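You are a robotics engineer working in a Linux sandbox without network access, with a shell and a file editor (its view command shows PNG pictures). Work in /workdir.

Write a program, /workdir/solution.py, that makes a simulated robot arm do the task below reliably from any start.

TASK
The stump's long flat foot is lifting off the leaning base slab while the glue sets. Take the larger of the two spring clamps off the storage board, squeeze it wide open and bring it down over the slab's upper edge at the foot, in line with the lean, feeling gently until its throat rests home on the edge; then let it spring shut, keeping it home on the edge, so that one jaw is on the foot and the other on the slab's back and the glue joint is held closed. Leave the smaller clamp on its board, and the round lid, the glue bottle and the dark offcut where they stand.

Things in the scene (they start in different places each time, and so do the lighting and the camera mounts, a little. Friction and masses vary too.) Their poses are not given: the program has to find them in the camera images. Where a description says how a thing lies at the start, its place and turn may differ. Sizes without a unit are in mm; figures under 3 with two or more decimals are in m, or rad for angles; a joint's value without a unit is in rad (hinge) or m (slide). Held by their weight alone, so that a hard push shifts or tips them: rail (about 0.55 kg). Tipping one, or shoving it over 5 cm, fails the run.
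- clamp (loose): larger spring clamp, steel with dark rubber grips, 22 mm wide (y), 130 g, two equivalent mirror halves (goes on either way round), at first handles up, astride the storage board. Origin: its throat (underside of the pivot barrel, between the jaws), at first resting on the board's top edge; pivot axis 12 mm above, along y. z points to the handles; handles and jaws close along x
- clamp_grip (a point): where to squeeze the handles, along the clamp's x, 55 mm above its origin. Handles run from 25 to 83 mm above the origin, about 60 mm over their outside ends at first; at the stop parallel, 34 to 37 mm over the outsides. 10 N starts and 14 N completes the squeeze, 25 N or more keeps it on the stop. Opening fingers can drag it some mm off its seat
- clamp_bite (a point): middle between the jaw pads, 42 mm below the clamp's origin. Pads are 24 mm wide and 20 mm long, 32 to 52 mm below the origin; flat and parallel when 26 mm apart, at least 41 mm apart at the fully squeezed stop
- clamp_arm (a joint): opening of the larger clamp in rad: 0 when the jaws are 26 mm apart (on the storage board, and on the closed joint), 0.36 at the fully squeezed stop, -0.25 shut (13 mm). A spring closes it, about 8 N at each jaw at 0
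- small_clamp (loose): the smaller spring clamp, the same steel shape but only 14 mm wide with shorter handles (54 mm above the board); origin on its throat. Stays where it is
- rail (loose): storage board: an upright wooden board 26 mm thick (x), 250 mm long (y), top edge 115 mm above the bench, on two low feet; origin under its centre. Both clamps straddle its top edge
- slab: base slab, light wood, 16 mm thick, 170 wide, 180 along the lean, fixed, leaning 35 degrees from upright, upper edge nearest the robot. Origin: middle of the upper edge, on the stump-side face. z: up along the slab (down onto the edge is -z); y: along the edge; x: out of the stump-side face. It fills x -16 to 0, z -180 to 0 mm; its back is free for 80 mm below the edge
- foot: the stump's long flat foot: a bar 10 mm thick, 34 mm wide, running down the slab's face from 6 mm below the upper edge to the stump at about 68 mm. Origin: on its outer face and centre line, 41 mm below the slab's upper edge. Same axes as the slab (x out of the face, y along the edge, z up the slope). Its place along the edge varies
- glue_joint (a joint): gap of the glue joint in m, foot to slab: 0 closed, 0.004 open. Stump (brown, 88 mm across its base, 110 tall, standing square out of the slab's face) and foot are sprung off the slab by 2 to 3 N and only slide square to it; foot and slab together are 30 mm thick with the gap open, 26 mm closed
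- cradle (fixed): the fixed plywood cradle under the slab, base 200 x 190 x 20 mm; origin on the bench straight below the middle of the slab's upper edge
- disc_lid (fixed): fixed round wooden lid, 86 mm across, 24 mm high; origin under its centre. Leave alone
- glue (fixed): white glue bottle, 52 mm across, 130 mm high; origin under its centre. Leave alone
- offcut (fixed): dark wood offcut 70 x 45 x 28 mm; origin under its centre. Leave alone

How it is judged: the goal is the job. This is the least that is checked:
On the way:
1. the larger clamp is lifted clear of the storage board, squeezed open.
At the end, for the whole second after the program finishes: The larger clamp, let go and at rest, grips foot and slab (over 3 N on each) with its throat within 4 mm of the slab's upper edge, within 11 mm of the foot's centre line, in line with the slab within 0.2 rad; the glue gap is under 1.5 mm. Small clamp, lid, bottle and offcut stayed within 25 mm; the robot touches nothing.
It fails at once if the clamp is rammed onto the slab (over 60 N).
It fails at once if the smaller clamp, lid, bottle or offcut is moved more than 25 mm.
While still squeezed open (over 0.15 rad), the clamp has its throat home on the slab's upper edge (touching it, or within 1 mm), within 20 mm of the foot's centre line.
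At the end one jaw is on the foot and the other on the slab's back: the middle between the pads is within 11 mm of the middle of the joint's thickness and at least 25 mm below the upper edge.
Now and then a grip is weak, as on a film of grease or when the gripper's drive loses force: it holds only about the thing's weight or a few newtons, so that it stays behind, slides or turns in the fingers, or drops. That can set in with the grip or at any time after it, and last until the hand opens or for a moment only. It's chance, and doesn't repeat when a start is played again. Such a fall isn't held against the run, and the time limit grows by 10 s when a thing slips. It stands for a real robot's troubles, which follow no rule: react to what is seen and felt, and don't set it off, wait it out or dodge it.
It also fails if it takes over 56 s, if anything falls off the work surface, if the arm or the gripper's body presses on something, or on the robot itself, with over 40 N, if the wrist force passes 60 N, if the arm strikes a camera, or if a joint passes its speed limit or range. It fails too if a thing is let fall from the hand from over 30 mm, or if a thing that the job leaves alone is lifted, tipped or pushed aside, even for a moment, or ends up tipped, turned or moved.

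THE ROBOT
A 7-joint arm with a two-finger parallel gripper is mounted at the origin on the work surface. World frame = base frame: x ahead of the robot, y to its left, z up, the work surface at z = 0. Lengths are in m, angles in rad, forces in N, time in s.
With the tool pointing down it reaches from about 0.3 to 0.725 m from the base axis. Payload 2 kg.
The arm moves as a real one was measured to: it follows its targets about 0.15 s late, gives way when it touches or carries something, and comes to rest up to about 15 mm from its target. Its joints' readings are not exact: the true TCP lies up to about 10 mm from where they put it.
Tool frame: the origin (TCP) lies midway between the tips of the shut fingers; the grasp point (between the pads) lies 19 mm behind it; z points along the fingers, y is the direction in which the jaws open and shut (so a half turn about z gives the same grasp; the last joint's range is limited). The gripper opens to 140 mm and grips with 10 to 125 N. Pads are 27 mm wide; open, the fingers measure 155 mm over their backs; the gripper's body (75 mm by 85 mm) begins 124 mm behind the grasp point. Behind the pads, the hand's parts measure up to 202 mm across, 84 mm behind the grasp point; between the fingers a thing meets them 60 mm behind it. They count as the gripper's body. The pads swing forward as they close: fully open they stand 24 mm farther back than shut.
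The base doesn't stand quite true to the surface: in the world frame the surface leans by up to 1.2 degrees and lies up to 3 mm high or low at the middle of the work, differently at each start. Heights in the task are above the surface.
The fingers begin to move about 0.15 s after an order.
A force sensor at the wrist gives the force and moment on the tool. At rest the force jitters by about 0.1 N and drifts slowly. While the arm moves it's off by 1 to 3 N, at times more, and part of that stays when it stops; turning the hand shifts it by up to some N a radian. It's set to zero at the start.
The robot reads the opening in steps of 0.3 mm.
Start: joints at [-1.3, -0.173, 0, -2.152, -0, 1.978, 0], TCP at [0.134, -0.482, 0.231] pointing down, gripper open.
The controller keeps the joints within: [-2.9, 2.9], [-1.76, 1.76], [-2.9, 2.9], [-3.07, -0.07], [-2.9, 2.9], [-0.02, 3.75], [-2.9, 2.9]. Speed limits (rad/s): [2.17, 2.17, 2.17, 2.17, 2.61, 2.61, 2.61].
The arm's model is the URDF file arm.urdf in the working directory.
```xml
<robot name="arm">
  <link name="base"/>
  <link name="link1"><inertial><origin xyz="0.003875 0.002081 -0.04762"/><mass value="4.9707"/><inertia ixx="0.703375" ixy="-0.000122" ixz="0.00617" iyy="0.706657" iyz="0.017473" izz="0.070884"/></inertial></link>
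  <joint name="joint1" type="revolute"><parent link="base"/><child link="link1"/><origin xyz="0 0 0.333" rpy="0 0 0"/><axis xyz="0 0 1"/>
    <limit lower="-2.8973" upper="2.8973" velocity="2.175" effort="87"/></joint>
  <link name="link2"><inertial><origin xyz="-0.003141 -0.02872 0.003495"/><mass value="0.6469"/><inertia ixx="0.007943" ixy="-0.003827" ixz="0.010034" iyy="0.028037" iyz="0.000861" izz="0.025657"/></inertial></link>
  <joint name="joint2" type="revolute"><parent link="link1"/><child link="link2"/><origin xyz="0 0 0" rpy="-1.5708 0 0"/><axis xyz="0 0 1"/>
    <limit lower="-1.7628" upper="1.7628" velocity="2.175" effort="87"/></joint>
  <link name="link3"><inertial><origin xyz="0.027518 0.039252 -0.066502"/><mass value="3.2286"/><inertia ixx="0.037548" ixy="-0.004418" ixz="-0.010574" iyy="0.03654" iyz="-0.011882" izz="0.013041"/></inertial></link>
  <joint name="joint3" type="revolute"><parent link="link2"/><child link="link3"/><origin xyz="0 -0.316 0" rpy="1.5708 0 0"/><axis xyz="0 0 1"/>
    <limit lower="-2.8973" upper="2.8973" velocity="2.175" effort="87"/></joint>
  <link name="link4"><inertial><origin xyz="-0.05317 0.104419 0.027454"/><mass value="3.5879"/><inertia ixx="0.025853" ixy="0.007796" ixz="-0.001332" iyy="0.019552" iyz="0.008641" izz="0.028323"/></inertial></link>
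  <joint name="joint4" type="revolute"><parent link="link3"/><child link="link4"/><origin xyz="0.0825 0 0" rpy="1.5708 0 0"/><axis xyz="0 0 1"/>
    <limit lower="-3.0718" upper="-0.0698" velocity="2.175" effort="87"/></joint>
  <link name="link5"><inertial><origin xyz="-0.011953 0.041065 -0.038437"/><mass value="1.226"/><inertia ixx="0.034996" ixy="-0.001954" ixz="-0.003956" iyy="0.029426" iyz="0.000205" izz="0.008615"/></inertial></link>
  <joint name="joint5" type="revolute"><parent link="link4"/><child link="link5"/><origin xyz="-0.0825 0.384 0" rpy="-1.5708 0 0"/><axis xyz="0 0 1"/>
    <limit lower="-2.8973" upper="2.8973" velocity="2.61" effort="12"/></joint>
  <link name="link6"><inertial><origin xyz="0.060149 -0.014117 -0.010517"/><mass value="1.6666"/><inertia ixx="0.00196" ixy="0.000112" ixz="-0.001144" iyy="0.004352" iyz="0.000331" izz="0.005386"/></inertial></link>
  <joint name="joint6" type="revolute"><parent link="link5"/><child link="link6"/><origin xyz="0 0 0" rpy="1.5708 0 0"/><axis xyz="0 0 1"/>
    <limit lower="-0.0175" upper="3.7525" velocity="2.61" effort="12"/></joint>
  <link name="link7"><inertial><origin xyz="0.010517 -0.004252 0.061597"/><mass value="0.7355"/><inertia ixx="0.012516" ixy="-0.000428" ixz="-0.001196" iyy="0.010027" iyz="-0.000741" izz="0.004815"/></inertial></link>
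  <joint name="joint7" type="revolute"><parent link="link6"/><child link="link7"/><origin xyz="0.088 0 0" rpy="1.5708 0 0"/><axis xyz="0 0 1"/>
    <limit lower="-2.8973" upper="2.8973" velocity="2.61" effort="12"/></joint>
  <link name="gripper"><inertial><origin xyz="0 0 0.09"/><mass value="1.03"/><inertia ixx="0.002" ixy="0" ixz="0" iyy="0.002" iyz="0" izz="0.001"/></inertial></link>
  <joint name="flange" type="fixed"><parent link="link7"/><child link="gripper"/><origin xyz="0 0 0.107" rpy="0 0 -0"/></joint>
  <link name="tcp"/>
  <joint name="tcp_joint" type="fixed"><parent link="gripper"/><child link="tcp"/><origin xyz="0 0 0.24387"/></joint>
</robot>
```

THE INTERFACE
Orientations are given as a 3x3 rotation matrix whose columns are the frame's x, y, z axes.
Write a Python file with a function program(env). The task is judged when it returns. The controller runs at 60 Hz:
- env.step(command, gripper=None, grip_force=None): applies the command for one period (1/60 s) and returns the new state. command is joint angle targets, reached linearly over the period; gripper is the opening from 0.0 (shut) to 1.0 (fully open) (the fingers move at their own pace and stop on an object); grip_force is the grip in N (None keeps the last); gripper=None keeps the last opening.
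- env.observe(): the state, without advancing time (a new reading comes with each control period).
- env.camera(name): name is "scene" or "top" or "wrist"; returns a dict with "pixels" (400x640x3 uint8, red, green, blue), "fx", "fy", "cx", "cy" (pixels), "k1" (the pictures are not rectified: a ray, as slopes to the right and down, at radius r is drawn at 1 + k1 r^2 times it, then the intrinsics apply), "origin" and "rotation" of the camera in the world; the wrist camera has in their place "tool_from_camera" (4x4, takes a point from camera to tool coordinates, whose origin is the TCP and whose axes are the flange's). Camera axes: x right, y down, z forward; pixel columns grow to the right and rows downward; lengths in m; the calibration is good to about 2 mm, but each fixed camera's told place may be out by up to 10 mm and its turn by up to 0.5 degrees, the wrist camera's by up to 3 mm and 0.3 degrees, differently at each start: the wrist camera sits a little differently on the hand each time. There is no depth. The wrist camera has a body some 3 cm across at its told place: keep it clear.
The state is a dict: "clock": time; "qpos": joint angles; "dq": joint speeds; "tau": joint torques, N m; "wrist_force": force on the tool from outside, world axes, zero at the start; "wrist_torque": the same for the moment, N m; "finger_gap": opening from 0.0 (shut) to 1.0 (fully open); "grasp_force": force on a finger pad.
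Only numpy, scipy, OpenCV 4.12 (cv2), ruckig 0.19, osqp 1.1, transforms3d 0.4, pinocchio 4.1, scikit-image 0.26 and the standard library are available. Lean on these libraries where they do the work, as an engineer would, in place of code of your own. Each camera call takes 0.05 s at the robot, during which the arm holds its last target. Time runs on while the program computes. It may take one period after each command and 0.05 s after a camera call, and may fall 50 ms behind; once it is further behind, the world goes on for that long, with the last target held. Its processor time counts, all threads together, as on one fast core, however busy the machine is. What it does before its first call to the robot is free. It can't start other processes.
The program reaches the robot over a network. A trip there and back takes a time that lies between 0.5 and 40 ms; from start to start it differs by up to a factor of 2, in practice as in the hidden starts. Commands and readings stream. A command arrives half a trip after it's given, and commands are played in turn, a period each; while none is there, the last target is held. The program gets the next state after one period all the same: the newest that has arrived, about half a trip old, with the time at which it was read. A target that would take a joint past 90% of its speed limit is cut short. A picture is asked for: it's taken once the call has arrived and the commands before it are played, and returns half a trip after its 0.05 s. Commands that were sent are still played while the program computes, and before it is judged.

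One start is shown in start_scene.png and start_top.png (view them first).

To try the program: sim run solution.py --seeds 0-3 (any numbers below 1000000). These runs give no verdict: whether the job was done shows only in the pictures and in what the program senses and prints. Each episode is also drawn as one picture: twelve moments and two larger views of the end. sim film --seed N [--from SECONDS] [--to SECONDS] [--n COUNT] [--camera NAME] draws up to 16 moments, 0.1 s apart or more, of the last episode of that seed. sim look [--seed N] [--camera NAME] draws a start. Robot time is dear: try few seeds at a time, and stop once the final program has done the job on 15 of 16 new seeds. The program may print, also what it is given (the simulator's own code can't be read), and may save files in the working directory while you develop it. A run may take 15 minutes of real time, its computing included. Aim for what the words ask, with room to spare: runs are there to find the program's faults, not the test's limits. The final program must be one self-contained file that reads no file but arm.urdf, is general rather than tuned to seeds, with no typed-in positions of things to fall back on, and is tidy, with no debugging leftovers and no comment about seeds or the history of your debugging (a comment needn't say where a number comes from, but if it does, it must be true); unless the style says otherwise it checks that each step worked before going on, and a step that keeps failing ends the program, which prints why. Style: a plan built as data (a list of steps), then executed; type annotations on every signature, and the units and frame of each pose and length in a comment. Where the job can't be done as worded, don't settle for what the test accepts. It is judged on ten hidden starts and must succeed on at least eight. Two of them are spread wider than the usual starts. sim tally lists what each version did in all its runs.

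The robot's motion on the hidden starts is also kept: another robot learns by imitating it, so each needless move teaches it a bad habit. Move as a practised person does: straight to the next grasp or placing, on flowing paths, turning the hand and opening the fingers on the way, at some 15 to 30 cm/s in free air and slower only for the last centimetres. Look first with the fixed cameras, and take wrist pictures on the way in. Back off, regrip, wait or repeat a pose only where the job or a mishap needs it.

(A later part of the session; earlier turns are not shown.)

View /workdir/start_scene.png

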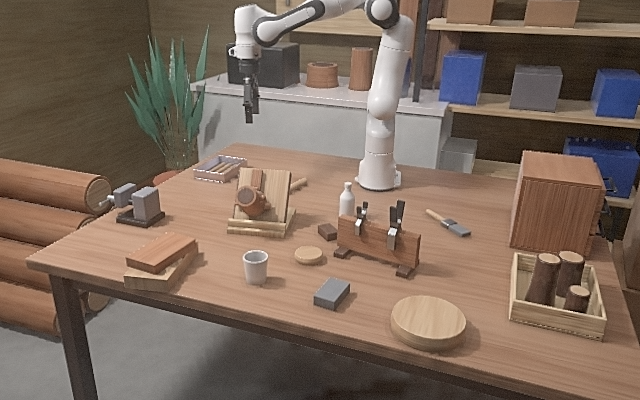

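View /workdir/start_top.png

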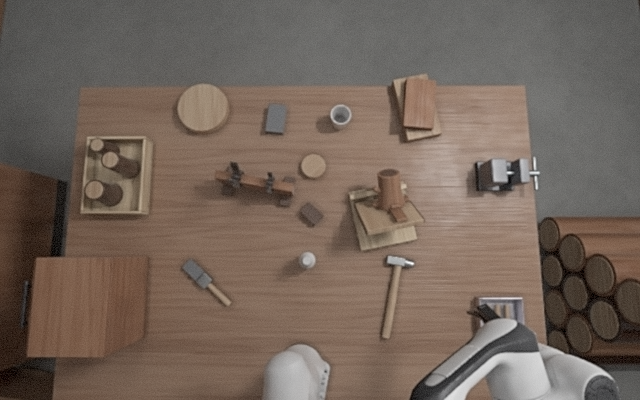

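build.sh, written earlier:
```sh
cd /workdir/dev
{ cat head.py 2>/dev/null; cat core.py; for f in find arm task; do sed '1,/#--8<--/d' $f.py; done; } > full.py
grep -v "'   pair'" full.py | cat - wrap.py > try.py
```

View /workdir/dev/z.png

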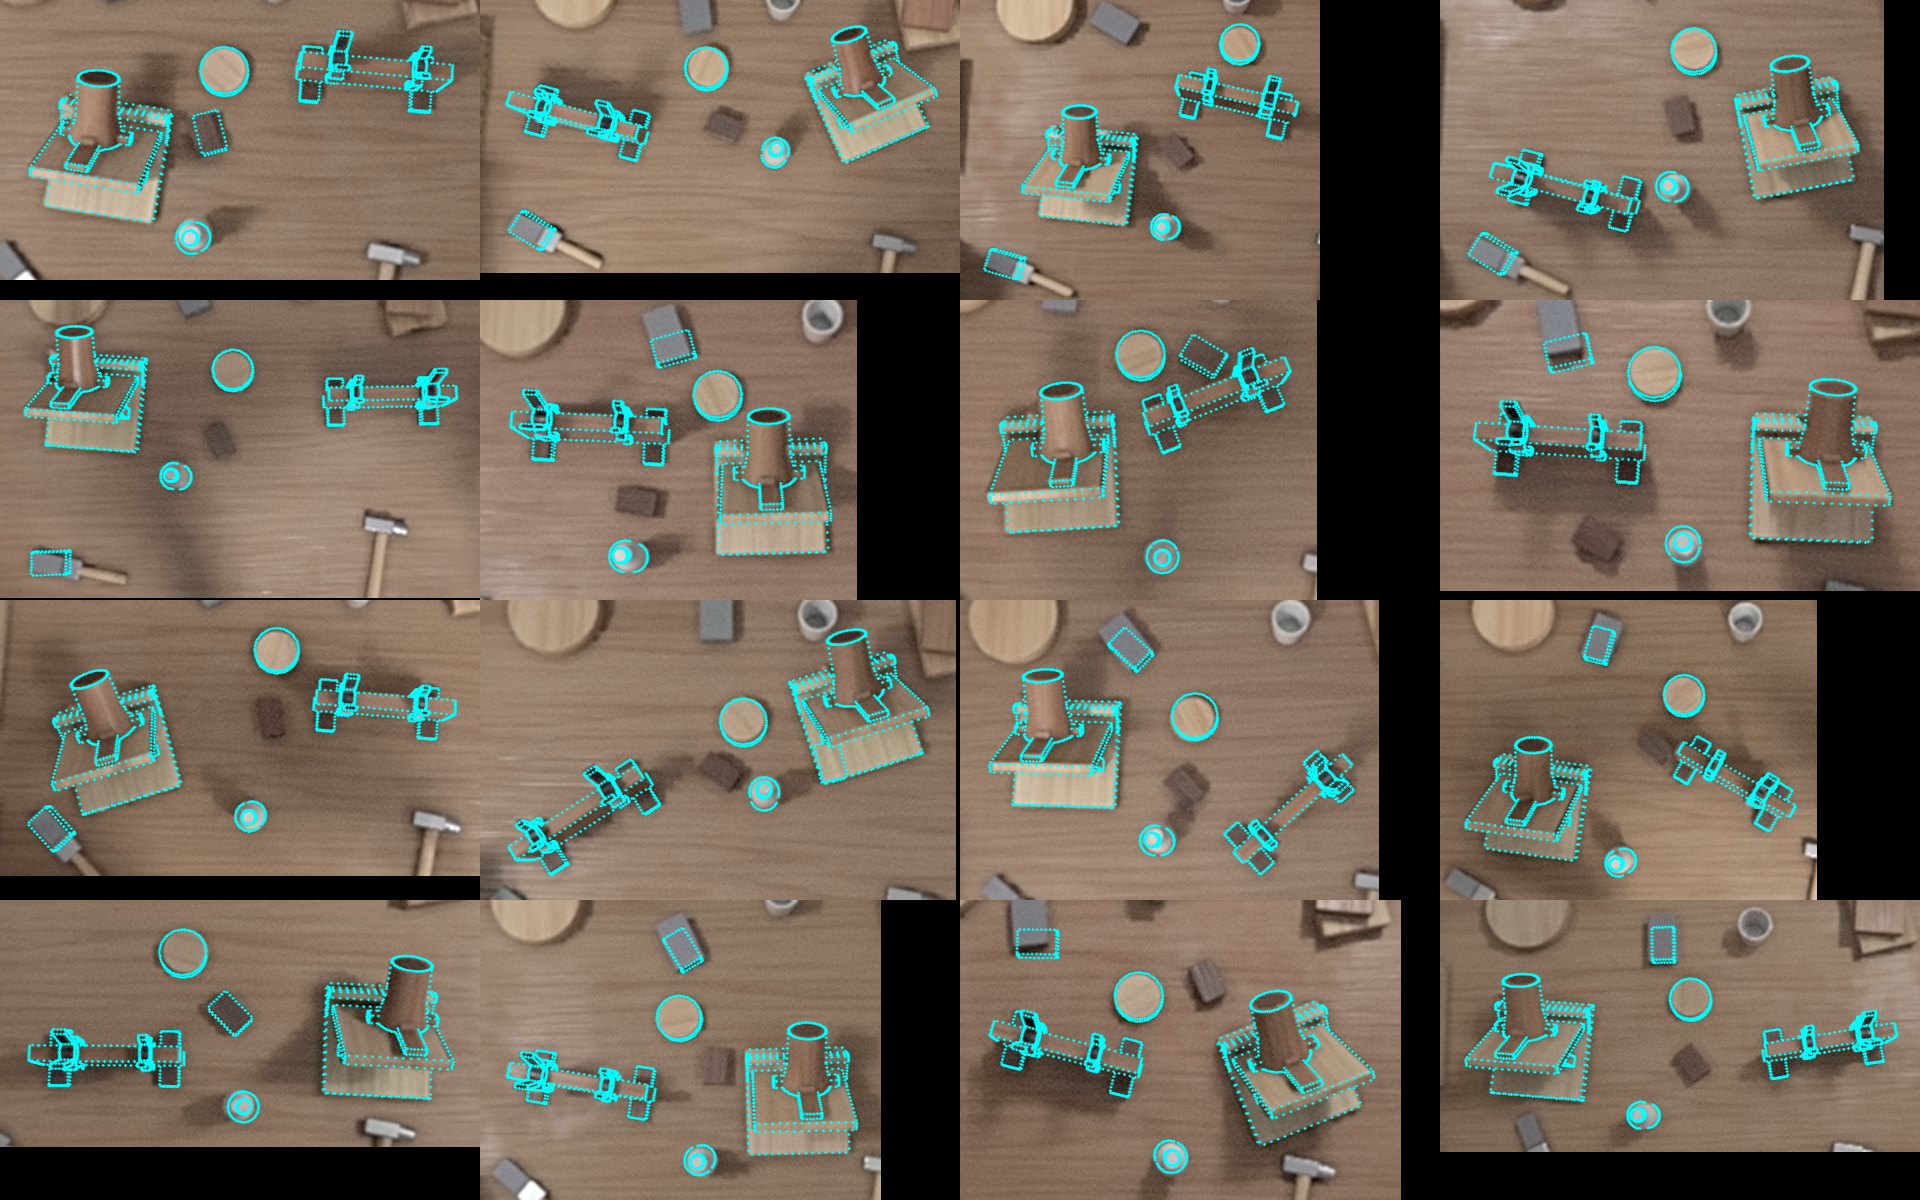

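```bash
cd /workdir/dev; cat build.sh; cat cfg.json; wc -l *.py; cat core.py
```

```bash
cd /workdir/dev; cat find.py; cat arm.py
```

```bash
cd /workdir/dev; cat task.py
```

```bash
cd /workdir/dev; cat wrap.py; cat show.py; cat ev.py; cat lg.py; cat tf.py; cat lib.py; cat dbg.py; sim tally
```

```text
cd /workdir/dev
{ cat head.py 2>/dev/null; cat core.py; for f in find arm task; do sed '1,/#--8<--/d' $f.py; done; } > full.py
grep -v "'   pair'" full.py | cat - wrap.py > try.py
{"fault":{"step":"carry","after":1.2,"for":0.3,"gap":95,"hide":1}}
   205 arm.py
     6 big.py
     8 cap.py
   392 core.py
    29 dbg.py
    10 dk.py
    17 ev.py
    13 f.py
    31 fake.py
   114 find.py
    21 fitfake.py
  1224 full.py
    33 ident.py
    10 lg.py
    33 lib.py
    20 shape.py
    32 shape2.py
    34 shape3.py
    28 shape4.py
    13 show.py
    54 survey.py
     9 t1.py
    35 ta.py
   536 task.py
    18 tf.py
  1278 try.py
    12 tune.py
     9 v.py
    55 wrap.py
     4 z.py
  4283 total
from __future__ import annotations

import time
from collections import Counter, deque
from dataclasses import dataclass
from functools import cache, partial
from pathlib import Path
from typing import Any, Callable, Generator, Sequence

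import cv2
import numpy as np
import pinocchio as pin
from numpy.linalg import inv, norm
from scipy.interpolate import BSpline
from scipy.spatial import ConvexHull

cv2.setNumThreads(1)

Array = np.ndarray
Job = Generator[None, None, Any]  # a computation in slices, so that it can run while the arm moves
MM = 1e-3


# ---------------------------------------------------------------- geometry

def pose(position: Sequence[float] = (0, 0, 0), turn: Sequence[float] = (0, 0, 0)) -> Array:
    """4x4 pose from a position (m) and a rotation vector (rad), both in the parent frame."""
    result = np.eye(4)
    result[:3, :3] = pin.exp3(np.asarray(turn, float))
    result[:3, 3] = position
    return result


def apply(frame: Array, points: Array) -> Array:
    """Points (m) given in a frame, expressed in that frame's parent."""
    return points @ frame[:3, :3].T + frame[:3, 3]


def box(x: Sequence[float], y: Sequence[float], z: Sequence[float]) -> Array:
    """Corners (m) of a box given by its ranges (mm)."""
    return np.array([(a, b, c) for a in x for b in y for c in z]) * MM


def prism(outline: Sequence[Sequence[float]], width: float) -> Array:
    """Corners (m) of an x-z outline (mm) drawn out to a width (mm) along y."""
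    return np.array([(x, y, z) for x, z in outline for y in (-width / 2, width / 2)]) * MM


def circle(radius: float, u: float, v: float) -> Array:
    """Points of a circle about (u, v), in the unit of its arguments."""
    angles = np.arange(16) * np.pi / 8
    return np.c_[u + radius * np.cos(angles), v + radius * np.sin(angles)]


class Body:
    """A rigid union of convex solids, with points sampled along its edges (m, own frame)."""

    def __init__(self, solids: Sequence[Array], spacing: float, black: Array = np.empty((0, 3))) -> None:
        """solids: the corners of each; spacing: of the edge points; black: points inside its black parts."""
        self.solids, self.black = solids, black
        planes, rows = [], []
        for corners in solids:
            hull = ConvexHull(corners)
            planes.append(np.unique(hull.equations.round(6), axis=0))
            for face, neighbours in enumerate(hull.neighbors):
                for k, other in enumerate(neighbours):
                    left, right = hull.equations[[face, other], :3]
                    if other < face or left @ right > 0.9999:
                        continue
                    start, end = corners[np.delete(hull.simplices[face], k)]
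                    length = norm(end - start)
                    count = max(1, round(np.sqrt(length * 0.03) / spacing))  # short edges count for more
                    rows += [(start + (end - start) * (i + 0.5) / count, (end - start) / length, left, right)
                             for i in range(count)]
        self.points, self.tangents, self.left, self.right = map(np.array, zip(*rows))
        self.sharp = (self.left * self.right).sum(1) < 0.6
        self.planes = np.vstack(planes).astype(np.float32)
        self.first_plane = np.cumsum([0] + [len(p) for p in planes[:-1]])

    def facing(self, eye: Array) -> Array:
        """Indices of the edge points that can show from an eye point (m, own frame)."""
        sight = eye - self.points
        left, right = (sight * self.left).sum(1) > 0, (sight * self.right).sum(1) > 0
        return np.flatnonzero((left != right) | (left & self.sharp))

    def hides(self, points: Array, eye: Array) -> Array:
        """Which points this body hides from an eye point (m, own frame)."""
        normals = self.planes[:, :3].T
        depth = np.float32(points) @ normals + self.planes[:, 3] + np.float32(0.3 * MM)
        slope = np.float32(eye - points) @ normals + np.float32(1e-12)
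        crossing = -depth / slope
        enter = np.maximum.reduceat(np.where(slope < 0, crossing, 0), self.first_plane, axis=1)
        leave = np.minimum.reduceat(np.where(slope < 0, 1, crossing), self.first_plane, axis=1)
        return (np.maximum(enter, 0) < np.minimum(leave, 1)).any(1)

    def distance(self, points: Array) -> Array:
        """A lower bound on each point's distance to this body (m, own frame)."""
        depth = points @ self.planes[:, :3].T + self.planes[:, 3]
        return np.maximum.reduceat(depth, self.first_plane, axis=1).min(1)


Scene = list[tuple[Body, Array]]  # bodies with their poses (m) in a common frame


def gather(scene: Scene, chosen: Sequence[Array]) -> Array:
    """The chosen edge points of a scene's bodies (m, common frame)."""
    return np.vstack([apply(frame, body.points[i]) for (body, frame), i in zip(scene, chosen)])


# ---------------------------------------------------------------- models of the things

SLAB_ON_CRADLE = pose((0, 0, 177 * MM), (0, -np.radians(35), 0))  # m, cradle frame
BOARD_TOP = 115 * MM   # m, board frame
PIVOT = 12 * MM        # m, clamp frame z
SQUEEZED, SHUT = 0.36, -0.25  # rad, the clamp's opening


def stump_part(*rings: tuple[float, float]) -> Array:
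    """Corners (m, cradle frame) of a cone given by rings of (slab x, radius), mm."""
    corners = [(x, y, z) for x, radius in rings for y, z in circle(radius, 0, -118)]
    return apply(SLAB_ON_CRADLE, np.array(corners) * MM)


@cache
def clamp_body(opening: float, width: float = 22, handle: float = 73) -> Body:
    """A clamp in its own frame; opening in rad, width and the handles' length from the pivot in mm."""
    swing = pose((0, 0, PIVOT), (0, -opening / 2, 0)) @ pose((0, 0, -PIVOT))
    grip = pose((0, 0, PIVOT), (0, (SQUEEZED - opening) / 2, 0))
    steel_and_pad = [prism([(5, 15), (9, 12), (19.3, 27), (14.3, 29)], width),
                     prism([(8, 12.5), (8, 6.5), (27.4, 0), (22.4, -3)], width),
                     prism([(27.4, 0), (22.4, -3), (24.3, -52), (19.3, -52)], width),
                     prism([(13.2, -32), (13.2, -52), (19.4, -52), (19.4, -32)], width + 2)]
    half = [apply(swing, solid) for solid in steel_and_pad]
    half.append(apply(grip, prism([(10.1, 16.5), (17.8, 16.5), (17.8, handle), (10.1, handle)], width - 0.5)))
    black = apply(grip, np.array([(14, 0, z) for z in np.linspace(22, handle - 4, 5)] + [(5, 0, 6)]) * MM)
    mirror = np.array([-1, 1, 1])
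    return Body([prism(circle(12.2, 0, 12), width + 2.5)] + half + [solid * mirror for solid in half], 6 * MM,
                np.vstack([black, black * mirror]))


def on_slab(x: Sequence[float], y: Sequence[float], z: Sequence[float]) -> Array:
    """Corners (m, cradle frame) of a box given by its ranges in the slab's frame (mm)."""
    return apply(SLAB_ON_CRADLE, box(x, y, z))


CRADLE = Body([on_slab((-16, 0), (-85, 85), (-180, 0)), box((-55, 145), (-95, 95), (0, 20)),
               on_slab((-20, 30), (-95, 95), (-190, -180)), on_slab((18, 30), (-95, 95), (-181, -172)),
               *(on_slab((-36, -16), y, (-180, -81)) for y in ((-72.5, -51), (51, 72.5))),
               *(box((12.5, 33), y, (20, 85)) for y in ((-72.5, -51), (51, 72.5)))], 5 * MM)
STUMP = Body([on_slab((4, 14), (-17, 17), (-85, -6)), on_slab((4, 18), (-58.5, 58.5), (-128, -108)),
              stump_part((4, 44), (73, 30)), stump_part((5, 36.5), (113, 33))], 5 * MM)
BOARD = Body([box((-13, 13), (-125, 125), (16, 115)),
              *(box((-49.5, 49.5), y, (0, 16)) for y in ((-116, -82.5), (82.5, 116)))], 3.5 * MM)
CLAMP, SMALL_CLAMP = clamp_body(0.0), clamp_body(0.0, 14, 45)
BOTTLE = Body([np.array([(x, y, z) for radius, z in rings for x, y in circle(radius, 0, 0)]) * MM
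               for rings in (((26, 0), (26, 85), (12, 104)), ((12, 100), (12, 130)))], 5 * MM)
LID = Body([np.array([(x, y, z) for z in (0, 24) for x, y in circle(43, 0, 0)]) * MM], 5 * MM)
OFFCUT = Body([box((-35, 35), (-22.5, 22.5), (0, 28))], 5 * MM)
PAD = Body([box((-13.2, 13.2), (0, 7), (-65, 0))], 2.5 * MM)  # origin: the tip of its gripping face; tool axes
KNUCKLE = Body([box((-19, 19), (-4, 45), (-110, -62)), box((-19, 19), (-15, 70), (-150, -95))], 1.0)  # in the pad's frame


def standing(values: Array) -> Array:
    """World pose of a thing on the bench from x, y, z (m), heading and two small tilts (rad)."""
    return pose(values[:3], (0, 0, values[3])) @ pose(turn=(values[4], values[5], 0))


def slab_scene(values: Array) -> Scene:
    """The cradle's six pose values, then the foot's place along the edge (m)."""
    frame = standing(values)
    return [(CRADLE, frame), (STUMP, frame @ pose((0, values[6], 0)))]


def board_scene(values: Array) -> Scene:
    """The board's six pose values, then the larger and the smaller clamp's places along it (m)."""
    frame = standing(values)
    return [(BOARD, frame), (CLAMP, frame @ pose((0, values[6], BOARD_TOP))),
            (SMALL_CLAMP, frame @ pose((0, values[7], BOARD_TOP)))]


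def clamp_scene(opening: float, values: Array) -> Scene:
    """The larger clamp at an opening (rad), from its position (m) and rotation vector (rad) in the world."""
    return [(clamp_body(opening), pose(values[:3], values[3:]))]


def clamp_values(frame: Array) -> Array:
    """The values of clamp_scene for a world pose (m)."""
    return np.r_[frame[:3, 3], pin.log3(frame[:3, :3])]


def pad_setback(gap: float) -> float:
    """How far (m, tool -z) the pads stand behind their shut place at an opening (m)."""
    return 0.1 * (np.sqrt(1 - 0.049 ** 2) - np.sqrt(1 - (gap / 0.2 - 0.049) ** 2))


def fingers(body: Body, tool: Array, gap: float) -> Scene:
    """A finger part on both sides of a tool pose, at an opening (m)."""
    side = pose((0, gap / 2, -pad_setback(gap)))
    return [(body, tool @ side), (body, tool @ pose(turn=(0, 0, np.pi)) @ side)]


# ---------------------------------------------------------------- vision

DIRECTIONS = 8  # bins of edge direction
COLOUR_AXES = np.float32([[0.33, 0.34, 0.33], [3.0, -3.5, 0], [0, 1.7, -2.0]])  # brightness and two hues


@cache
def rectifier(fx: float, fy: float, cx: float, cy: float, k1: float, size: tuple[int, int]) -> tuple[Array, ...]:
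    """A camera's matrix and the maps that undo its distortion."""
    matrix = np.array([[fx, 0, cx], [0, fy, cy], [0, 0, 1]])
    return matrix, *cv2.initUndistortRectifyMap(matrix, np.array([k1, 0, 0, 0]), None, matrix, size, cv2.CV_16SC2)


@dataclass(frozen=True)
class Grid:
    """A centred grid of shifts to try."""
    steps: Array             # the step from column to column and from row to row: m, world
    counts: tuple[int, int]  # columns and rows

    def shift(self, row: int, column: int) -> Array:
        """A cell's shift (m, world)."""
        return (np.array([column, row]) - (np.array(self.counts) - 1) / 2) @ self.steps


def best_cell(scores: Array) -> tuple[int, ...]:
    """The index of the highest score."""
    return np.unravel_index(np.argmax(scores), np.shape(scores))


class View:
    """A rectified picture, its camera's world pose (m) and the bodies known to stand in the way."""

    def __init__(self, picture: dict[str, Any], camera: Array, blockers: Scene) -> None:
        self.size = picture["pixels"].shape[1::-1]
        matrix, *maps = rectifier(*(picture[k] for k in ("fx", "fy", "cx", "cy", "k1")), self.size)
        self.pixels = cv2.remap(picture["pixels"], *maps, cv2.INTER_LINEAR, borderMode=cv2.BORDER_REPLICATE)
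        self.colour = cv2.transform(np.float32(self.pixels), COLOUR_AXES)
        self.camera, self.eye, self.blockers = camera, camera[:3, 3], blockers
        self.projection = matrix @ inv(camera)[:3]
        self.dark: Array | None = None
        self.edge_maps: list[Array] = []

    def project(self, points: Array) -> Array:
        """Pixel positions of world points (m)."""
        image = points @ self.projection[:, :3].T + self.projection[:, 3]
        return image[..., :2] / np.maximum(image[..., 2:], 0.01)

    def edges(self, scene: Scene, blockers: Scene) -> tuple[list[Array], Array, Array]:
        """A scene's edge points that show past blockers: indices per body, pixels and unit normals in the picture."""
        chosen = [body.facing(apply(inv(frame), self.eye)) for body, frame in scene]
        points = gather(scene, chosen)
        tangents = np.vstack([body.tangents[i] @ frame[:3, :3].T for (body, frame), i in zip(scene, chosen)])
        pixels = self.project(points)
        along = self.project(points + tangents * MM) - pixels
        length = norm(along, axis=1)
        seen = ((pixels > 4) & (pixels < np.array(self.size) - 5)).all(1) & (length > 0.25 * np.median(length))
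        for body, frame in scene + blockers:
            back = inv(frame)
            seen[seen] = ~body.hides(apply(back, points[seen]), apply(back, self.eye))
        parts = np.split(seen, np.cumsum([len(i) for i in chosen])[:-1])
        normals = along[seen, ::-1] * (1, -1) / length[seen, None]
        return [i[part] for i, part in zip(chosen, parts)], pixels[seen], normals

    def contrast(self, pixels: Array, normals: Array, offsets: Array) -> Array:
        """Relative colour contrast across each edge point, at evenly spaced offsets (pixels) along its normal."""
        step = offsets[1] - offsets[0]
        grid = pixels[:, None] + normals[:, None] * np.r_[offsets[0] - step, offsets, offsets[-1] + step][:, None]
        along = normals[:, None, ::-1] * (1, -1)
        profile = sum(cv2.remap(self.colour, np.float32(grid + k * along), None, cv2.INTER_LINEAR,
                                borderMode=cv2.BORDER_REPLICATE) for k in (-1.2, 0, 1.2)) / 3
        brightness = profile[..., 0].mean(1, keepdims=True) + 20
        return norm(profile[:, 2:] - profile[:, :-2], axis=2) / (2 * step * brightness)

    def darkness(self) -> Array:
        """A half-size map of how much darker and greyer than the wood around each pixel is, 0 to 1."""
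        red, _, blue = cv2.split(np.float32(cv2.resize(self.pixels, None, fx=0.5, fy=0.5,
                                                       interpolation=cv2.INTER_AREA)))
        warmth = abs(red - blue)
        wood = warmth[::4, ::4] >= np.percentile(warmth[::4, ::4], 60)
        wood_red, wood_warmth = (float(np.median(channel[::4, ::4][wood])) + 1 for channel in (red, warmth))
        return np.clip((0.85 - red / wood_red) / 0.3, 0, 1) * np.clip((0.7 - warmth / wood_warmth) / 0.45, 0, 1)

    def free_of_blockers(self) -> Array:
        """A half-size map that is 0 on and just around the blockers, and 1 elsewhere."""
        free = np.ones((self.size[1] // 2, self.size[0] // 2), np.float32)
        for body, frame in self.blockers:
            for solid in body.solids:
                cv2.fillConvexPoly(free, cv2.convexHull(np.int32(np.rint(self.project(apply(frame, solid)) / 2))), 0)
        return cv2.erode(free, np.ones((2, 2), np.uint8))

    def prepare(self, blur: float) -> Job:
        """Make the half-size maps for sweeps: darkness, and per direction how near (blur, pixels) an edge is."""
        free = self.free_of_blockers()
        self.dark = self.darkness() * free
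        yield
        small = cv2.resize(self.colour, None, fx=0.5, fy=0.5, interpolation=cv2.INTER_AREA)
        brightness = cv2.blur(small[..., 0], (5, 5)) + 20
        dx, dy = (cv2.Sobel(small, cv2.CV_32F, *order, scale=1 / 8) for order in ((1, 0), (0, 1)))
        xx, xy, yy = (cv2.transform(product, np.ones((1, 3))) for product in (dx * dx, dx * dy, dy * dy))
        strength = np.clip((np.sqrt(xx + yy) / brightness - 0.02) / 0.08, 0, 1)
        cos2, sin2 = (strength * part / (xx + yy + 1e-6) for part in (xx - yy, 2 * xy))
        for angle in np.float32(np.arange(DIRECTIONS) * 2 * np.pi / DIRECTIONS):
            yield
            aligned = cos2 * np.cos(angle) + sin2 * np.sin(angle)
            merit = np.maximum(1.6 * aligned - 0.6 * strength, -0.15 * strength)
            self.edge_maps.append(cv2.GaussianBlur(merit * free, (0, 0), blur / 2))

    def sample(self, maps: Sequence[Array], points: Array, grid: Grid) -> Array:
        """Mean of the maps' values, each read at its own world point (m), for every shift of a grid."""
        total = np.zeros(grid.counts[::-1], np.float32)
        halved = np.array([[0.5, 0, -0.25], [0, 0.5, -0.25], [0, 0, 1]]) @ self.projection
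        warps = np.empty((len(points), 3, 3))
        warps[:, :, :2] = halved[:, :3] @ grid.steps.T
        warps[:, :, 2] = (points + grid.shift(0, 0)) @ halved[:, :3].T + halved[:, 3]
        for image, warp in zip(maps, warps):
            total += cv2.warpPerspective(image, warp, grid.counts, flags=cv2.INTER_NEAREST | cv2.WARP_INVERSE_MAP)
        return total / max(len(points), 1)

    def edge_sweep(self, scene: Scene, grid: Grid, samples: int = 120) -> Array:
        """How well a scene's edges meet the picture's, for every shift of a grid."""
        chosen, _, normals = self.edges(scene, [])
        picks = np.linspace(0, len(normals) - 1, min(samples, len(normals))).astype(int)
        bins = np.rint(np.arctan2(normals[picks, 1], normals[picks, 0]) * DIRECTIONS / np.pi).astype(int)
        return self.sample([self.edge_maps[i % DIRECTIONS] for i in bins], gather(scene, chosen)[picks], grid)

    def dark_sweep(self, points: Array, grid: Grid) -> Array:
        """Mean darkness at world points (m), for every shift of a grid."""
        return self.sample([self.dark] * len(points), points, grid)

    def blackness(self, scene: Scene, grid: Grid) -> Array:
        """Mean darkness at a scene's black parts, for every shift of a grid."""
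        return self.dark_sweep(np.vstack([apply(frame, body.black) for body, frame in scene]), grid)


@dataclass
class Fit:
    values: Array   # the model's parameters, m and rad
    support: float  # share of the model's visible edges that lie on an edge of the picture


def fit(view: View, build: Callable[[Array], Scene], start: Array, spread: Array, reaches: Sequence[float]) -> Job:
    """Robust Gauss-Newton fit of a model's edges to a picture's; one round per reach (pixels). Gives a Fit."""
    values, offsets, support = np.array(start, float), np.arange(-7, 7.01, 0.7), 0.0
    for reach in reaches:
        chosen, pixels, normals = view.edges(build(values), view.blockers)
        if len(pixels) < 30:
            return Fit(values, 0.0)
        yield
        moved = view.project(np.array([gather(build(values + 1e-4 * unit), chosen) for unit in np.eye(len(values))]))
        jacobian = ((moved - pixels) * normals).sum(2).T / 1e-4
        contrast = view.contrast(pixels, normals, offsets)
        before, here, after = contrast[:, :-2], contrast[:, 1:-1], contrast[:, 2:]
        merit = np.sqrt(here) * (here >= before) * (here > after) * np.exp(-(offsets[1:-1] / reach) ** 2 / 8)
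        best = np.arange(len(pixels)), merit.argmax(1)
        bend = np.minimum(before[best] - 2 * here[best] + after[best], -1e-6)
        misses = offsets[1 + best[1]] + 0.35 * np.clip((before[best] - after[best]) / bend, -1, 1)
        strengths = np.clip((here[best] - 0.02) / 0.06, 0, 1)
        change = np.zeros(len(values))
        for _ in range(4):
            weighted = jacobian.T * strengths / (1 + ((misses - jacobian @ change) / reach) ** 2) ** 2
            change = np.linalg.solve(weighted @ jacobian + np.diag(spread ** -2.0),
                                     weighted @ misses + (start - values) / spread ** 2)
        values += change
        support = float(np.mean(strengths * np.exp(-((misses - jacobian @ change) / 1.2) ** 2)))
        yield
    return Fit(values, support)


def seek(view: View, build: Callable[[Array], Scene], starts: Sequence[Array], grid: Grid, spread: Array,
         keep: int = 3) -> Job:
    """Sweep each start (its first three values: a world position, m) over a grid and fit the best. Gives a Fit."""
    if not view.edge_maps:
        yield from view.prepare(2.5)
    swept, fits = [], []
    for start in starts:
        scene = build(start)
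        scores = view.edge_sweep(scene, grid) + 0.3 * view.blackness(scene, grid)
        swept.append((scores.max(), np.r_[start[:3] + grid.shift(*best_cell(scores)), start[3:]]))
        yield
    for _, start in sorted(swept, key=lambda entry: -entry[0])[:keep]:
        fits.append((yield from fit(view, build, start, spread, (4, 2.5, 1.5))))
    return (yield from fit(view, build, max(fits, key=lambda found: found.support).values, spread, (1.5, 1)))


def finish(job: Job) -> Any:
    """Run a job to its end at once."""
    try:
        while True:
            next(job)
    except StopIteration as stop:
        return stop.value
```

```text
from core import *
#--8<--


LEVEL = np.eye(3)[:2]  # world x and y
TILES = [(0.53, y, 0.0) for y in (-0.328, 0.0, 0.328)]  # m, world: centres of three tiles over the arm's reach
TILE = Grid(LEVEL * 8 * MM, (65, 41))
REACH = Grid(TILE.steps, (65, 3 * 41))  # the three tiles side by side
SLACK = (4, 8)  # rows and columns by which the two fixed cameras may disagree
FIXED_SPREAD = np.array([0.01, 0.01, 0.003, 0.05, 0.004, 0.004])  # m and rad, about a search's result
ALONG_SPREAD = 0.004  # m, about a search's result along the slab's or the board's edge


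def clamp_darkness(view: View, body: Body, frame: Array, grid: Grid) -> Array:
    """How much darker than beside them the black parts of a clamp at a world pose (m) are, for every shift."""
    beside = np.vstack([body.black[::3] + (0, side, 0) for side in (-0.022, 0.022)])
    return view.blackness([(body, frame)], grid) - 0.7 * view.dark_sweep(apply(frame, beside), grid)


def body_merit(body: Body, view: View, heading: float) -> Array:
    """How well a body at a heading (rad) fits at each place within reach."""
    return np.vstack([view.edge_sweep([(body, pose(tile, (0, 0, heading)))], TILE, 70) for tile in TILES])


def board_merit(view: View, heading: float) -> Array:
    """How well the board, with a clamp somewhere on each half, fits at each place within reach."""
    merit = body_merit(BOARD, view, heading)
    clamp = clamp_darkness(view, SMALL_CLAMP, pose(np.add(TILES[1], (0, 0, BOARD_TOP)), (0, 0, heading)), REACH)
    along = np.array([-np.sin(heading), np.cos(heading)])
    halves = []
    for side in (-1, 1):
        cells = np.rint(13 + side * np.outer(np.linspace(4, 12, 12), along)).astype(int)
        kernel = np.zeros((27, 27), np.uint8)
        kernel[cells[:, 1], cells[:, 0]] = 1
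        halves.append(cv2.dilate(clamp, kernel, borderType=cv2.BORDER_CONSTANT, borderValue=0))
    return merit + 0.2 * (halves[0] + halves[1]) + 0.2 * np.minimum(*halves)


def find_standing(views: Sequence[View], merit: Callable[[View, float], Array], headings: Array) -> list[Array]:
    """A thing's six pose values (world) as the top and the scene camera each see it."""
    top, side = (np.array([merit(view, heading) for heading in headings]) for view in views)
    slack = np.ones((2 * SLACK[0] + 1, 2 * SLACK[1] + 1), np.uint8)
    layer, row, column = best_cell(top + np.array([cv2.dilate(scores, slack) for scores in side]))
    rows, columns = np.indices(side.shape[1:])
    near = (abs(rows - row) <= SLACK[0]) & (abs(columns - column) <= SLACK[1])
    return [np.r_[TILES[1] + REACH.shift(*cell), headings[layer], 0, 0]
            for cell in ((row, column), best_cell(np.where(near, side[layer], -1)))]


def line(frame: Array, span: float) -> Grid:
    """Shifts along a frame's y axis up to a span (m), with a little play across it."""
    return Grid(frame[:3, [1, 0]].T * [[2 * MM], [3 * MM]], (2 * round(span / (2 * MM)) + 1, 5))


def places_on(grid: Grid) -> Array:
    """The places (m) of a line's columns."""
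    return (np.arange(grid.counts[0]) - grid.counts[0] // 2) * norm(grid.steps[0])


def foot_place(views: Sequence[View], frames: Sequence[Array]) -> Array:
    """The foot's place (m) along the slab's edge, given the cradle's world pose in each view."""
    grids = [line(frame, 0.066) for frame in frames]
    merit = sum(view.edge_sweep([(STUMP, frame)], grid).max(0) for view, frame, grid in zip(views, frames, grids))
    return places_on(grids[0])[[merit.argmax()]]


def clamp_places(views: Sequence[View], frames: Sequence[Array]) -> Array:
    """The larger and the smaller clamp's places (m) along the board, given its world pose in each view."""
    large = small = 0
    for view, frame in zip(views, frames):
        top, grid = frame @ pose((0, 0, BOARD_TOP)), line(frame, 0.114)
        large += (view.edge_sweep([(CLAMP, top)], grid) + clamp_darkness(view, CLAMP, top, grid)).max(0)
        small += (view.edge_sweep([(SMALL_CLAMP, top)], grid) + clamp_darkness(view, SMALL_CLAMP, top, grid)).max(0)
    places = places_on(grid)
    pairs = np.where(abs(places[:, None] - places) > 0.04, large[:, None] + small, -np.inf)
    print('   pair',pairs.max().round(2),np.where(np.sign(places[:,None]-places)!=np.sign(-np.diff(places[list(best_cell(pairs))])),pairs,-1).max().round(2)) #DBG
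    return places[list(best_cell(pairs))]


def find(views: Sequence[View], merit: Callable[[View, float], Array], headings: Array,
         places_of: Callable[[Sequence[View], Sequence[Array]], Array], build: Callable[[Array], Scene]) -> Fit:
    """Search both fixed views for a thing, place the parts on it, fit it in each view and blend the results."""
    poses = find_standing(views, merit, headings)
    for _ in range(2):
        places = places_of(views, [standing(values) for values in poses])
        spread = np.r_[FIXED_SPREAD, np.full(len(places), ALONG_SPREAD)]
        top, side = (finish(fit(view, build, np.r_[values, places], spread, (3, 2, 1)))
                     for view, values in zip(views, poses))
        poses = [top.values[:6], side.values[:6]]
    DBG(views,build,top,side) #DBG
    values = top.values + np.r_[0, 0.4, 0, 0.2, 0, 0, np.full(len(places), 0.6)] * (side.values - top.values)
    values[[2, 4, 5]] = 0
    return Fit(values, (top.support + side.support) / 2)


def find_slab(views: Sequence[View]) -> Fit:
    """The values of slab_scene from the fixed cameras."""
    return find(views, partial(body_merit, CRADLE), np.radians(np.arange(-56, 57, 8)), foot_place, slab_scene)


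def find_board(views: Sequence[View]) -> Fit:
    """The values of board_scene from the fixed cameras."""
    return find(views, board_merit, np.radians(np.arange(-72, 73, 6)), clamp_places, board_scene)


def find_bystanders(views: Sequence[View]) -> Scene:
    """The bottle, the lid and the offcut with their world poses (m), from the fixed cameras."""
    def offcut_merit(view: View, heading: float) -> Array:
        top = np.array([(x, y, 28 * MM) for x, y in circle(12 * MM, *TILES[1][:2])[::4]])
        return body_merit(OFFCUT, view, heading) + 0.3 * view.dark_sweep(top, REACH)

    return [(body, standing(find_standing(views, merit, np.arange(turns) * np.pi / turns)[0]))
            for body, merit, turns in ((BOTTLE, partial(body_merit, BOTTLE), 1), (LID, partial(body_merit, LID), 1),
                                       (OFFCUT, offcut_merit, 12))]
from find import *
#--8<--


# ---------------------------------------------------------------- the arm

PERIOD = 1 / 60       # s
FULL_OPENING = 0.14   # m
GRIP_FORCE = 50.0     # N
JOINT_LOW = np.array([-2.9, -1.76, -2.9, -3.07, -2.9, -0.02, -2.9]) + 0.05   # rad, with a margin
JOINT_HIGH = np.array([2.9, 1.76, 2.9, -0.07, 2.9, 3.75, 2.9]) - 0.05
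JOINT_SPEED = 1.4     # rad/s
# The arm's own servo, as identified from its logs: springs and dampers in the joints and at the flange.
JOINT_STIFFNESS, FLANGE_STIFFNESS = np.diag([40, 30, 50, 25, 35, 25, 10]), np.diag([750] * 3 + [15] * 3)
JOINT_DAMPING, FLANGE_DAMPING = np.diag([4, 6, 5, 5, 3, 2, 1]), np.diag([37] * 3 + [2] * 3)
JOINT_FRICTION = np.array([0.85, 0.85, 0.8, 0.95, 0.8, 0.85, 0.45])  # N m
SMOOTHING = 22.0      # 1/s, of the joint reference
LOOP_DELAY = 0.085    # s, from a command to the reading that shows it
PICTURE_TIME = 0.05   # s


class Kinematics:
    """The arm's model; poses are those of the tool frame in the world (m)."""

    def __init__(self) -> None:
        beside = Path(globals().get("__file__", ".")).with_name("arm.urdf")
        self.model = pin.buildModelFromUrdf(str(beside) if beside.exists() else "arm.urdf")
        self.data = self.model.createData()

    def tool(self, joints: Array) -> Array:
        pin.framesForwardKinematics(self.model, self.data, joints)
        return self.data.oMf[self.model.getFrameId("tcp")].homogeneous

    def jacobian(self, joints: Array, frame: str) -> Array:
        return pin.computeFrameJacobian(self.model, self.data, joints, self.model.getFrameId(frame),
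                                        pin.LOCAL_WORLD_ALIGNED)

    def solve(self, target: Array, joints: Array, posture: Array, margin: float = 0.12, rounds: int = 2) -> Array:
        """Joint angles (rad) for a tool pose: near a posture and, where they can be, a margin inside their limits."""
        for _ in range(rounds):
            now, jacobian = self.tool(joints), self.jacobian(joints, "tcp")
            error = np.r_[target[:3, 3] - now[:3, 3], pin.log3(target[:3, :3] @ now[:3, :3].T)]
            intrusion = np.clip(joints, JOINT_LOW + margin, JOINT_HIGH - margin) - joints
            wall = 60 * abs(intrusion) / margin ** 2
            step = np.linalg.solve(2e4 * jacobian.T @ jacobian + np.diag(3 + 2 * wall),
                                   2e4 * jacobian.T @ error + posture - joints + wall * intrusion)
            joints = np.clip(joints + step / max(1.0, abs(step).max() / 0.4), JOINT_LOW, JOINT_HIGH)
        return joints

    def posture(self, target: Array) -> tuple[Array, float]:
        """The most relaxed joint angles (rad) for a tool pose, and their strain: lower is better."""
        bearing = np.arctan2(target[1, 3], target[0, 3])
        options = []
        for twist in (-1.5, 1.5):
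            relaxed = np.array([bearing, 0, 0, -2.1, 0, 2.2, twist])
            joints = self.solve(target, relaxed, relaxed, 0.5, 30)
            crowding = np.maximum(0.5 - np.minimum(joints - JOINT_LOW, JOINT_HIGH - joints), 0)
            strain = (norm((joints - relaxed)[:6]) ** 2 + 30 * crowding @ crowding
                      + 100 * norm(self.tool(joints) - target))
            options.append((joints, strain))
        return min(options, key=lambda option: option[1])


class Arm:
    """Streams tool poses to the robot, making up for its lag and friction, and runs vision jobs on the side."""

    def __init__(self, env: Any) -> None:
        self.env, self.kinematics = env, Kinematics()
        self.state = env.observe()
        self.reference = np.array(self.state["qpos"], float)  # rad
        self.target = self.kinematics.tool(self.reference)    # m, world
        self.aim = self.posture = self.reference  # rad: the unsmoothed joints for the target, and those to stay near
        self.speed, self.trim = np.zeros((2, 7))  # rad/s and N m
        self.history = deque([np.r_[0.0, self.reference, self.speed]], 12)  # s, rad and rad/s
        self.forces = deque([np.zeros(3)], 3)  # N, world
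        self.idle = np.zeros(3)  # N, world: what the force sensor reads without contact
        self.opening = FULL_OPENING  # m, as ordered
        self.job: Job | None = None

    @property
    def tool(self) -> Array:
        """The tool's pose (m, world) by the joints' readings."""
        return self.kinematics.tool(np.array(self.state["qpos"]))

    @property
    def gap(self) -> float:
        """The fingers' opening (m)."""
        return self.state["finger_gap"] * FULL_OPENING

    @property
    def force(self) -> Array:
        """The smoothed force on the tool (N, world)."""
        return np.mean(self.forces, axis=0)

    def push(self, direction: Array) -> float:
        """The contact force (N) on the tool along a world direction."""
        return float((self.force - self.idle) @ direction)

    def tick(self, target: Array, duration: float = PERIOD, yielding: bool = False) -> None:
        """One command toward a tool pose (m, world). Yielding leaves the arm as soft as it is, for contact."""
        self.target = target
        self.aim = self.kinematics.solve(target, self.aim, self.posture)
        pull = SMOOTHING ** 2 * (self.aim - self.reference - duration * self.speed) - 2 * SMOOTHING * self.speed
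        speed = self.speed + duration * pull / (1 + duration * SMOOTHING) ** 2
        speed /= max(1.0, abs(speed).max() / JOINT_SPEED)
        acceleration, self.speed = (speed - self.speed) / duration, speed
        self.reference = self.reference + duration * speed
        self.history.append(np.r_[self.history[-1][0] + duration, self.reference, speed])

        past = np.array(self.history)
        due = np.array([np.interp(past[-1, 0] - LOOP_DELAY, past[:, 0], column) for column in past.T[1:]])
        error = np.clip(due[:7] - self.state["qpos"], -0.02, 0.02) * (not yielding)
        speed_error = np.clip(due[7:] - self.state["dq"], -0.2, 0.2) * (not yielding)
        flange = self.kinematics.jacobian(self.reference, "gripper")
        stiffness = JOINT_STIFFNESS + flange.T @ FLANGE_STIFFNESS @ flange
        damping = JOINT_DAMPING + flange.T @ FLANGE_DAMPING @ flange
        inertia = 1.1 * pin.crba(self.kinematics.model, self.kinematics.data, self.reference) + 0.05 * np.eye(7)
        self.trim += 3.4 * PERIOD * (stiffness @ error) / (1 + (norm(speed) / 0.3) ** 2)
        self.trim = np.clip(self.trim, -1.5 * JOINT_FRICTION, 1.5 * JOINT_FRICTION)
        torque = (damping @ speed + inertia @ (acceleration + 5 * speed_error) + self.trim
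                  + 0.95 * JOINT_FRICTION * np.tanh(speed / 0.012 + 170 * error))
        command = self.reference + 0.3 * error + np.linalg.solve(stiffness, torque)

        self.state = self.env.step(command, self.opening / FULL_OPENING, GRIP_FORCE)
        self.forces.append(np.array(self.state["wrist_force"]))
        if not yielding:
            self.idle += 0.03 * (self.force - self.idle)
        self.work(0.009)

    def work(self, budget: float) -> None:
        """Give the running job some processor time (s)."""
        deadline = time.process_time() + budget
        while self.job and time.process_time() < deadline:
            if next(self.job, self) is self:
                self.job = None

    def wrist_picture(self) -> tuple[dict[str, Any], Array]:
        """A wrist picture and the tool's pose (m, world) when it was taken."""
        before = self.state
        picture = self.env.camera("wrist")
        self.state = after = self.env.observe()
        share = np.clip(1 - PICTURE_TIME / max(after["clock"] - before["clock"], 1e-3), 0, 1)
        return picture, self.kinematics.tool((1 - share) * np.array(before["qpos"]) + share * np.array(after["qpos"]))


def blend(start: Array, end: Array, share: float) -> Array:
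    """The pose (m) a share of the way from one pose to another."""
    result = start @ pose(turn=share * pin.log3(start[:3, :3].T @ end[:3, :3]))
    result[:3, 3] += share * (end[:3, 3] - start[:3, 3])
    return result


def ease(share: Array | float) -> Array:
    """A smooth ramp from 0 to 1."""
    share = np.clip(share, 0, 1)
    return share * share * (3 - 2 * share)


class Route:
    """A smooth, timed tool path from the arm's present target past guide points to a goal pose (m, world)."""

    def __init__(self, arm: Arm, guides: Sequence[Array], goal: Array, straight: tuple[float, float],
                 pace: Sequence[tuple[float, float]]) -> None:
        """straight: the lengths (m) at both ends without turning; pace: speeds (m/s) by the length left (m)."""
        self.start, self.goal = arm.target, goal
        controls = np.array([self.start[:3, 3], *guides, goal[:3, 3]])
        degree = min(3, len(controls) - 1)
        knots = np.r_[[0] * degree, np.linspace(0, 1, len(controls) - degree + 1), [1] * degree]
        dense = BSpline(knots, controls, degree)(np.linspace(0, 1, 2000))
        run = np.r_[0, np.cumsum(norm(np.diff(dense, axis=0), axis=1))]
        done, step = np.linspace(0, max(run[-1], 1e-6), 301, retstep=True)
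        self.left = done[-1] - done
        self.points = np.array([np.interp(done, run, column) for column in dense.T]).T
        lead, tail = np.array(straight) * min(1.0, 0.8 * done[-1] / max(sum(straight), 1e-6))
        self.turned = ease((done - lead) / (done[-1] - lead - tail))

        self.postures = arm.posture, arm.kinematics.posture(goal)[0] if guides else arm.posture
        short = pin.log3(self.start[:3, :3].T @ goal[:3, :3])
        midway = self.start[:3, :3].T @ arm.kinematics.tool(np.mean(self.postures, axis=0))[:3, :3]
        self.turn = max((short, short * (1 - 2 * np.pi / max(norm(short), 1e-9))),
                        key=lambda turn: np.trace(pin.exp3(turn / 2).T @ midway))
        path = [arm.aim]
        for index in range(10, 301, 10):
            tool, posture = self.sample(index)
            path.append(arm.kinematics.solve(tool, path[-1], posture, rounds=4))
        joint_rate = np.interp(range(301), range(0, 301, 10), abs(np.gradient(path, 10 * step, axis=0)).max(1))
        bend = norm(np.gradient(np.gradient(self.points, step, axis=0), step, axis=0), axis=1)  # 1/m
        speed = np.minimum.reduce([np.interp(self.left, *zip(*pace)), np.sqrt(0.8 / (bend + 1e-6)),
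                                   0.8 * JOINT_SPEED / (joint_rate + 1e-6)])
        speed[0] = 0
        for order, acceleration in ((range(301), 0.7), (range(300, -1, -1), 0.5)):  # m/s2
            for i, j in zip(order, order[1:]):
                speed[j] = min(speed[j], np.sqrt(speed[i] ** 2 + 2 * acceleration * step))
        self.times = np.r_[0, np.cumsum(2 * step / (speed[1:] + speed[:-1] + 1e-6))]

    def sample(self, index: float) -> tuple[Array, Array]:
        """The tool's pose (m, world) and the posture (rad) at a sample of the path, or between two."""
        turned = np.interp(index, range(301), self.turned)
        tool = self.start @ pose(turn=self.turn * turned)
        tool[:3, 3] = [np.interp(index, range(301), column) for column in self.points.T]
        return tool, self.postures[0] + turned * (self.postures[1] - self.postures[0])

    def at(self, moment: float) -> tuple[Array, Array, float]:
        """The tool's pose (m, world), the posture (rad) and the length left (m) at a moment (s)."""
        return *self.sample(np.interp(moment, self.times, range(301))), np.interp(moment, self.times, self.left)
```

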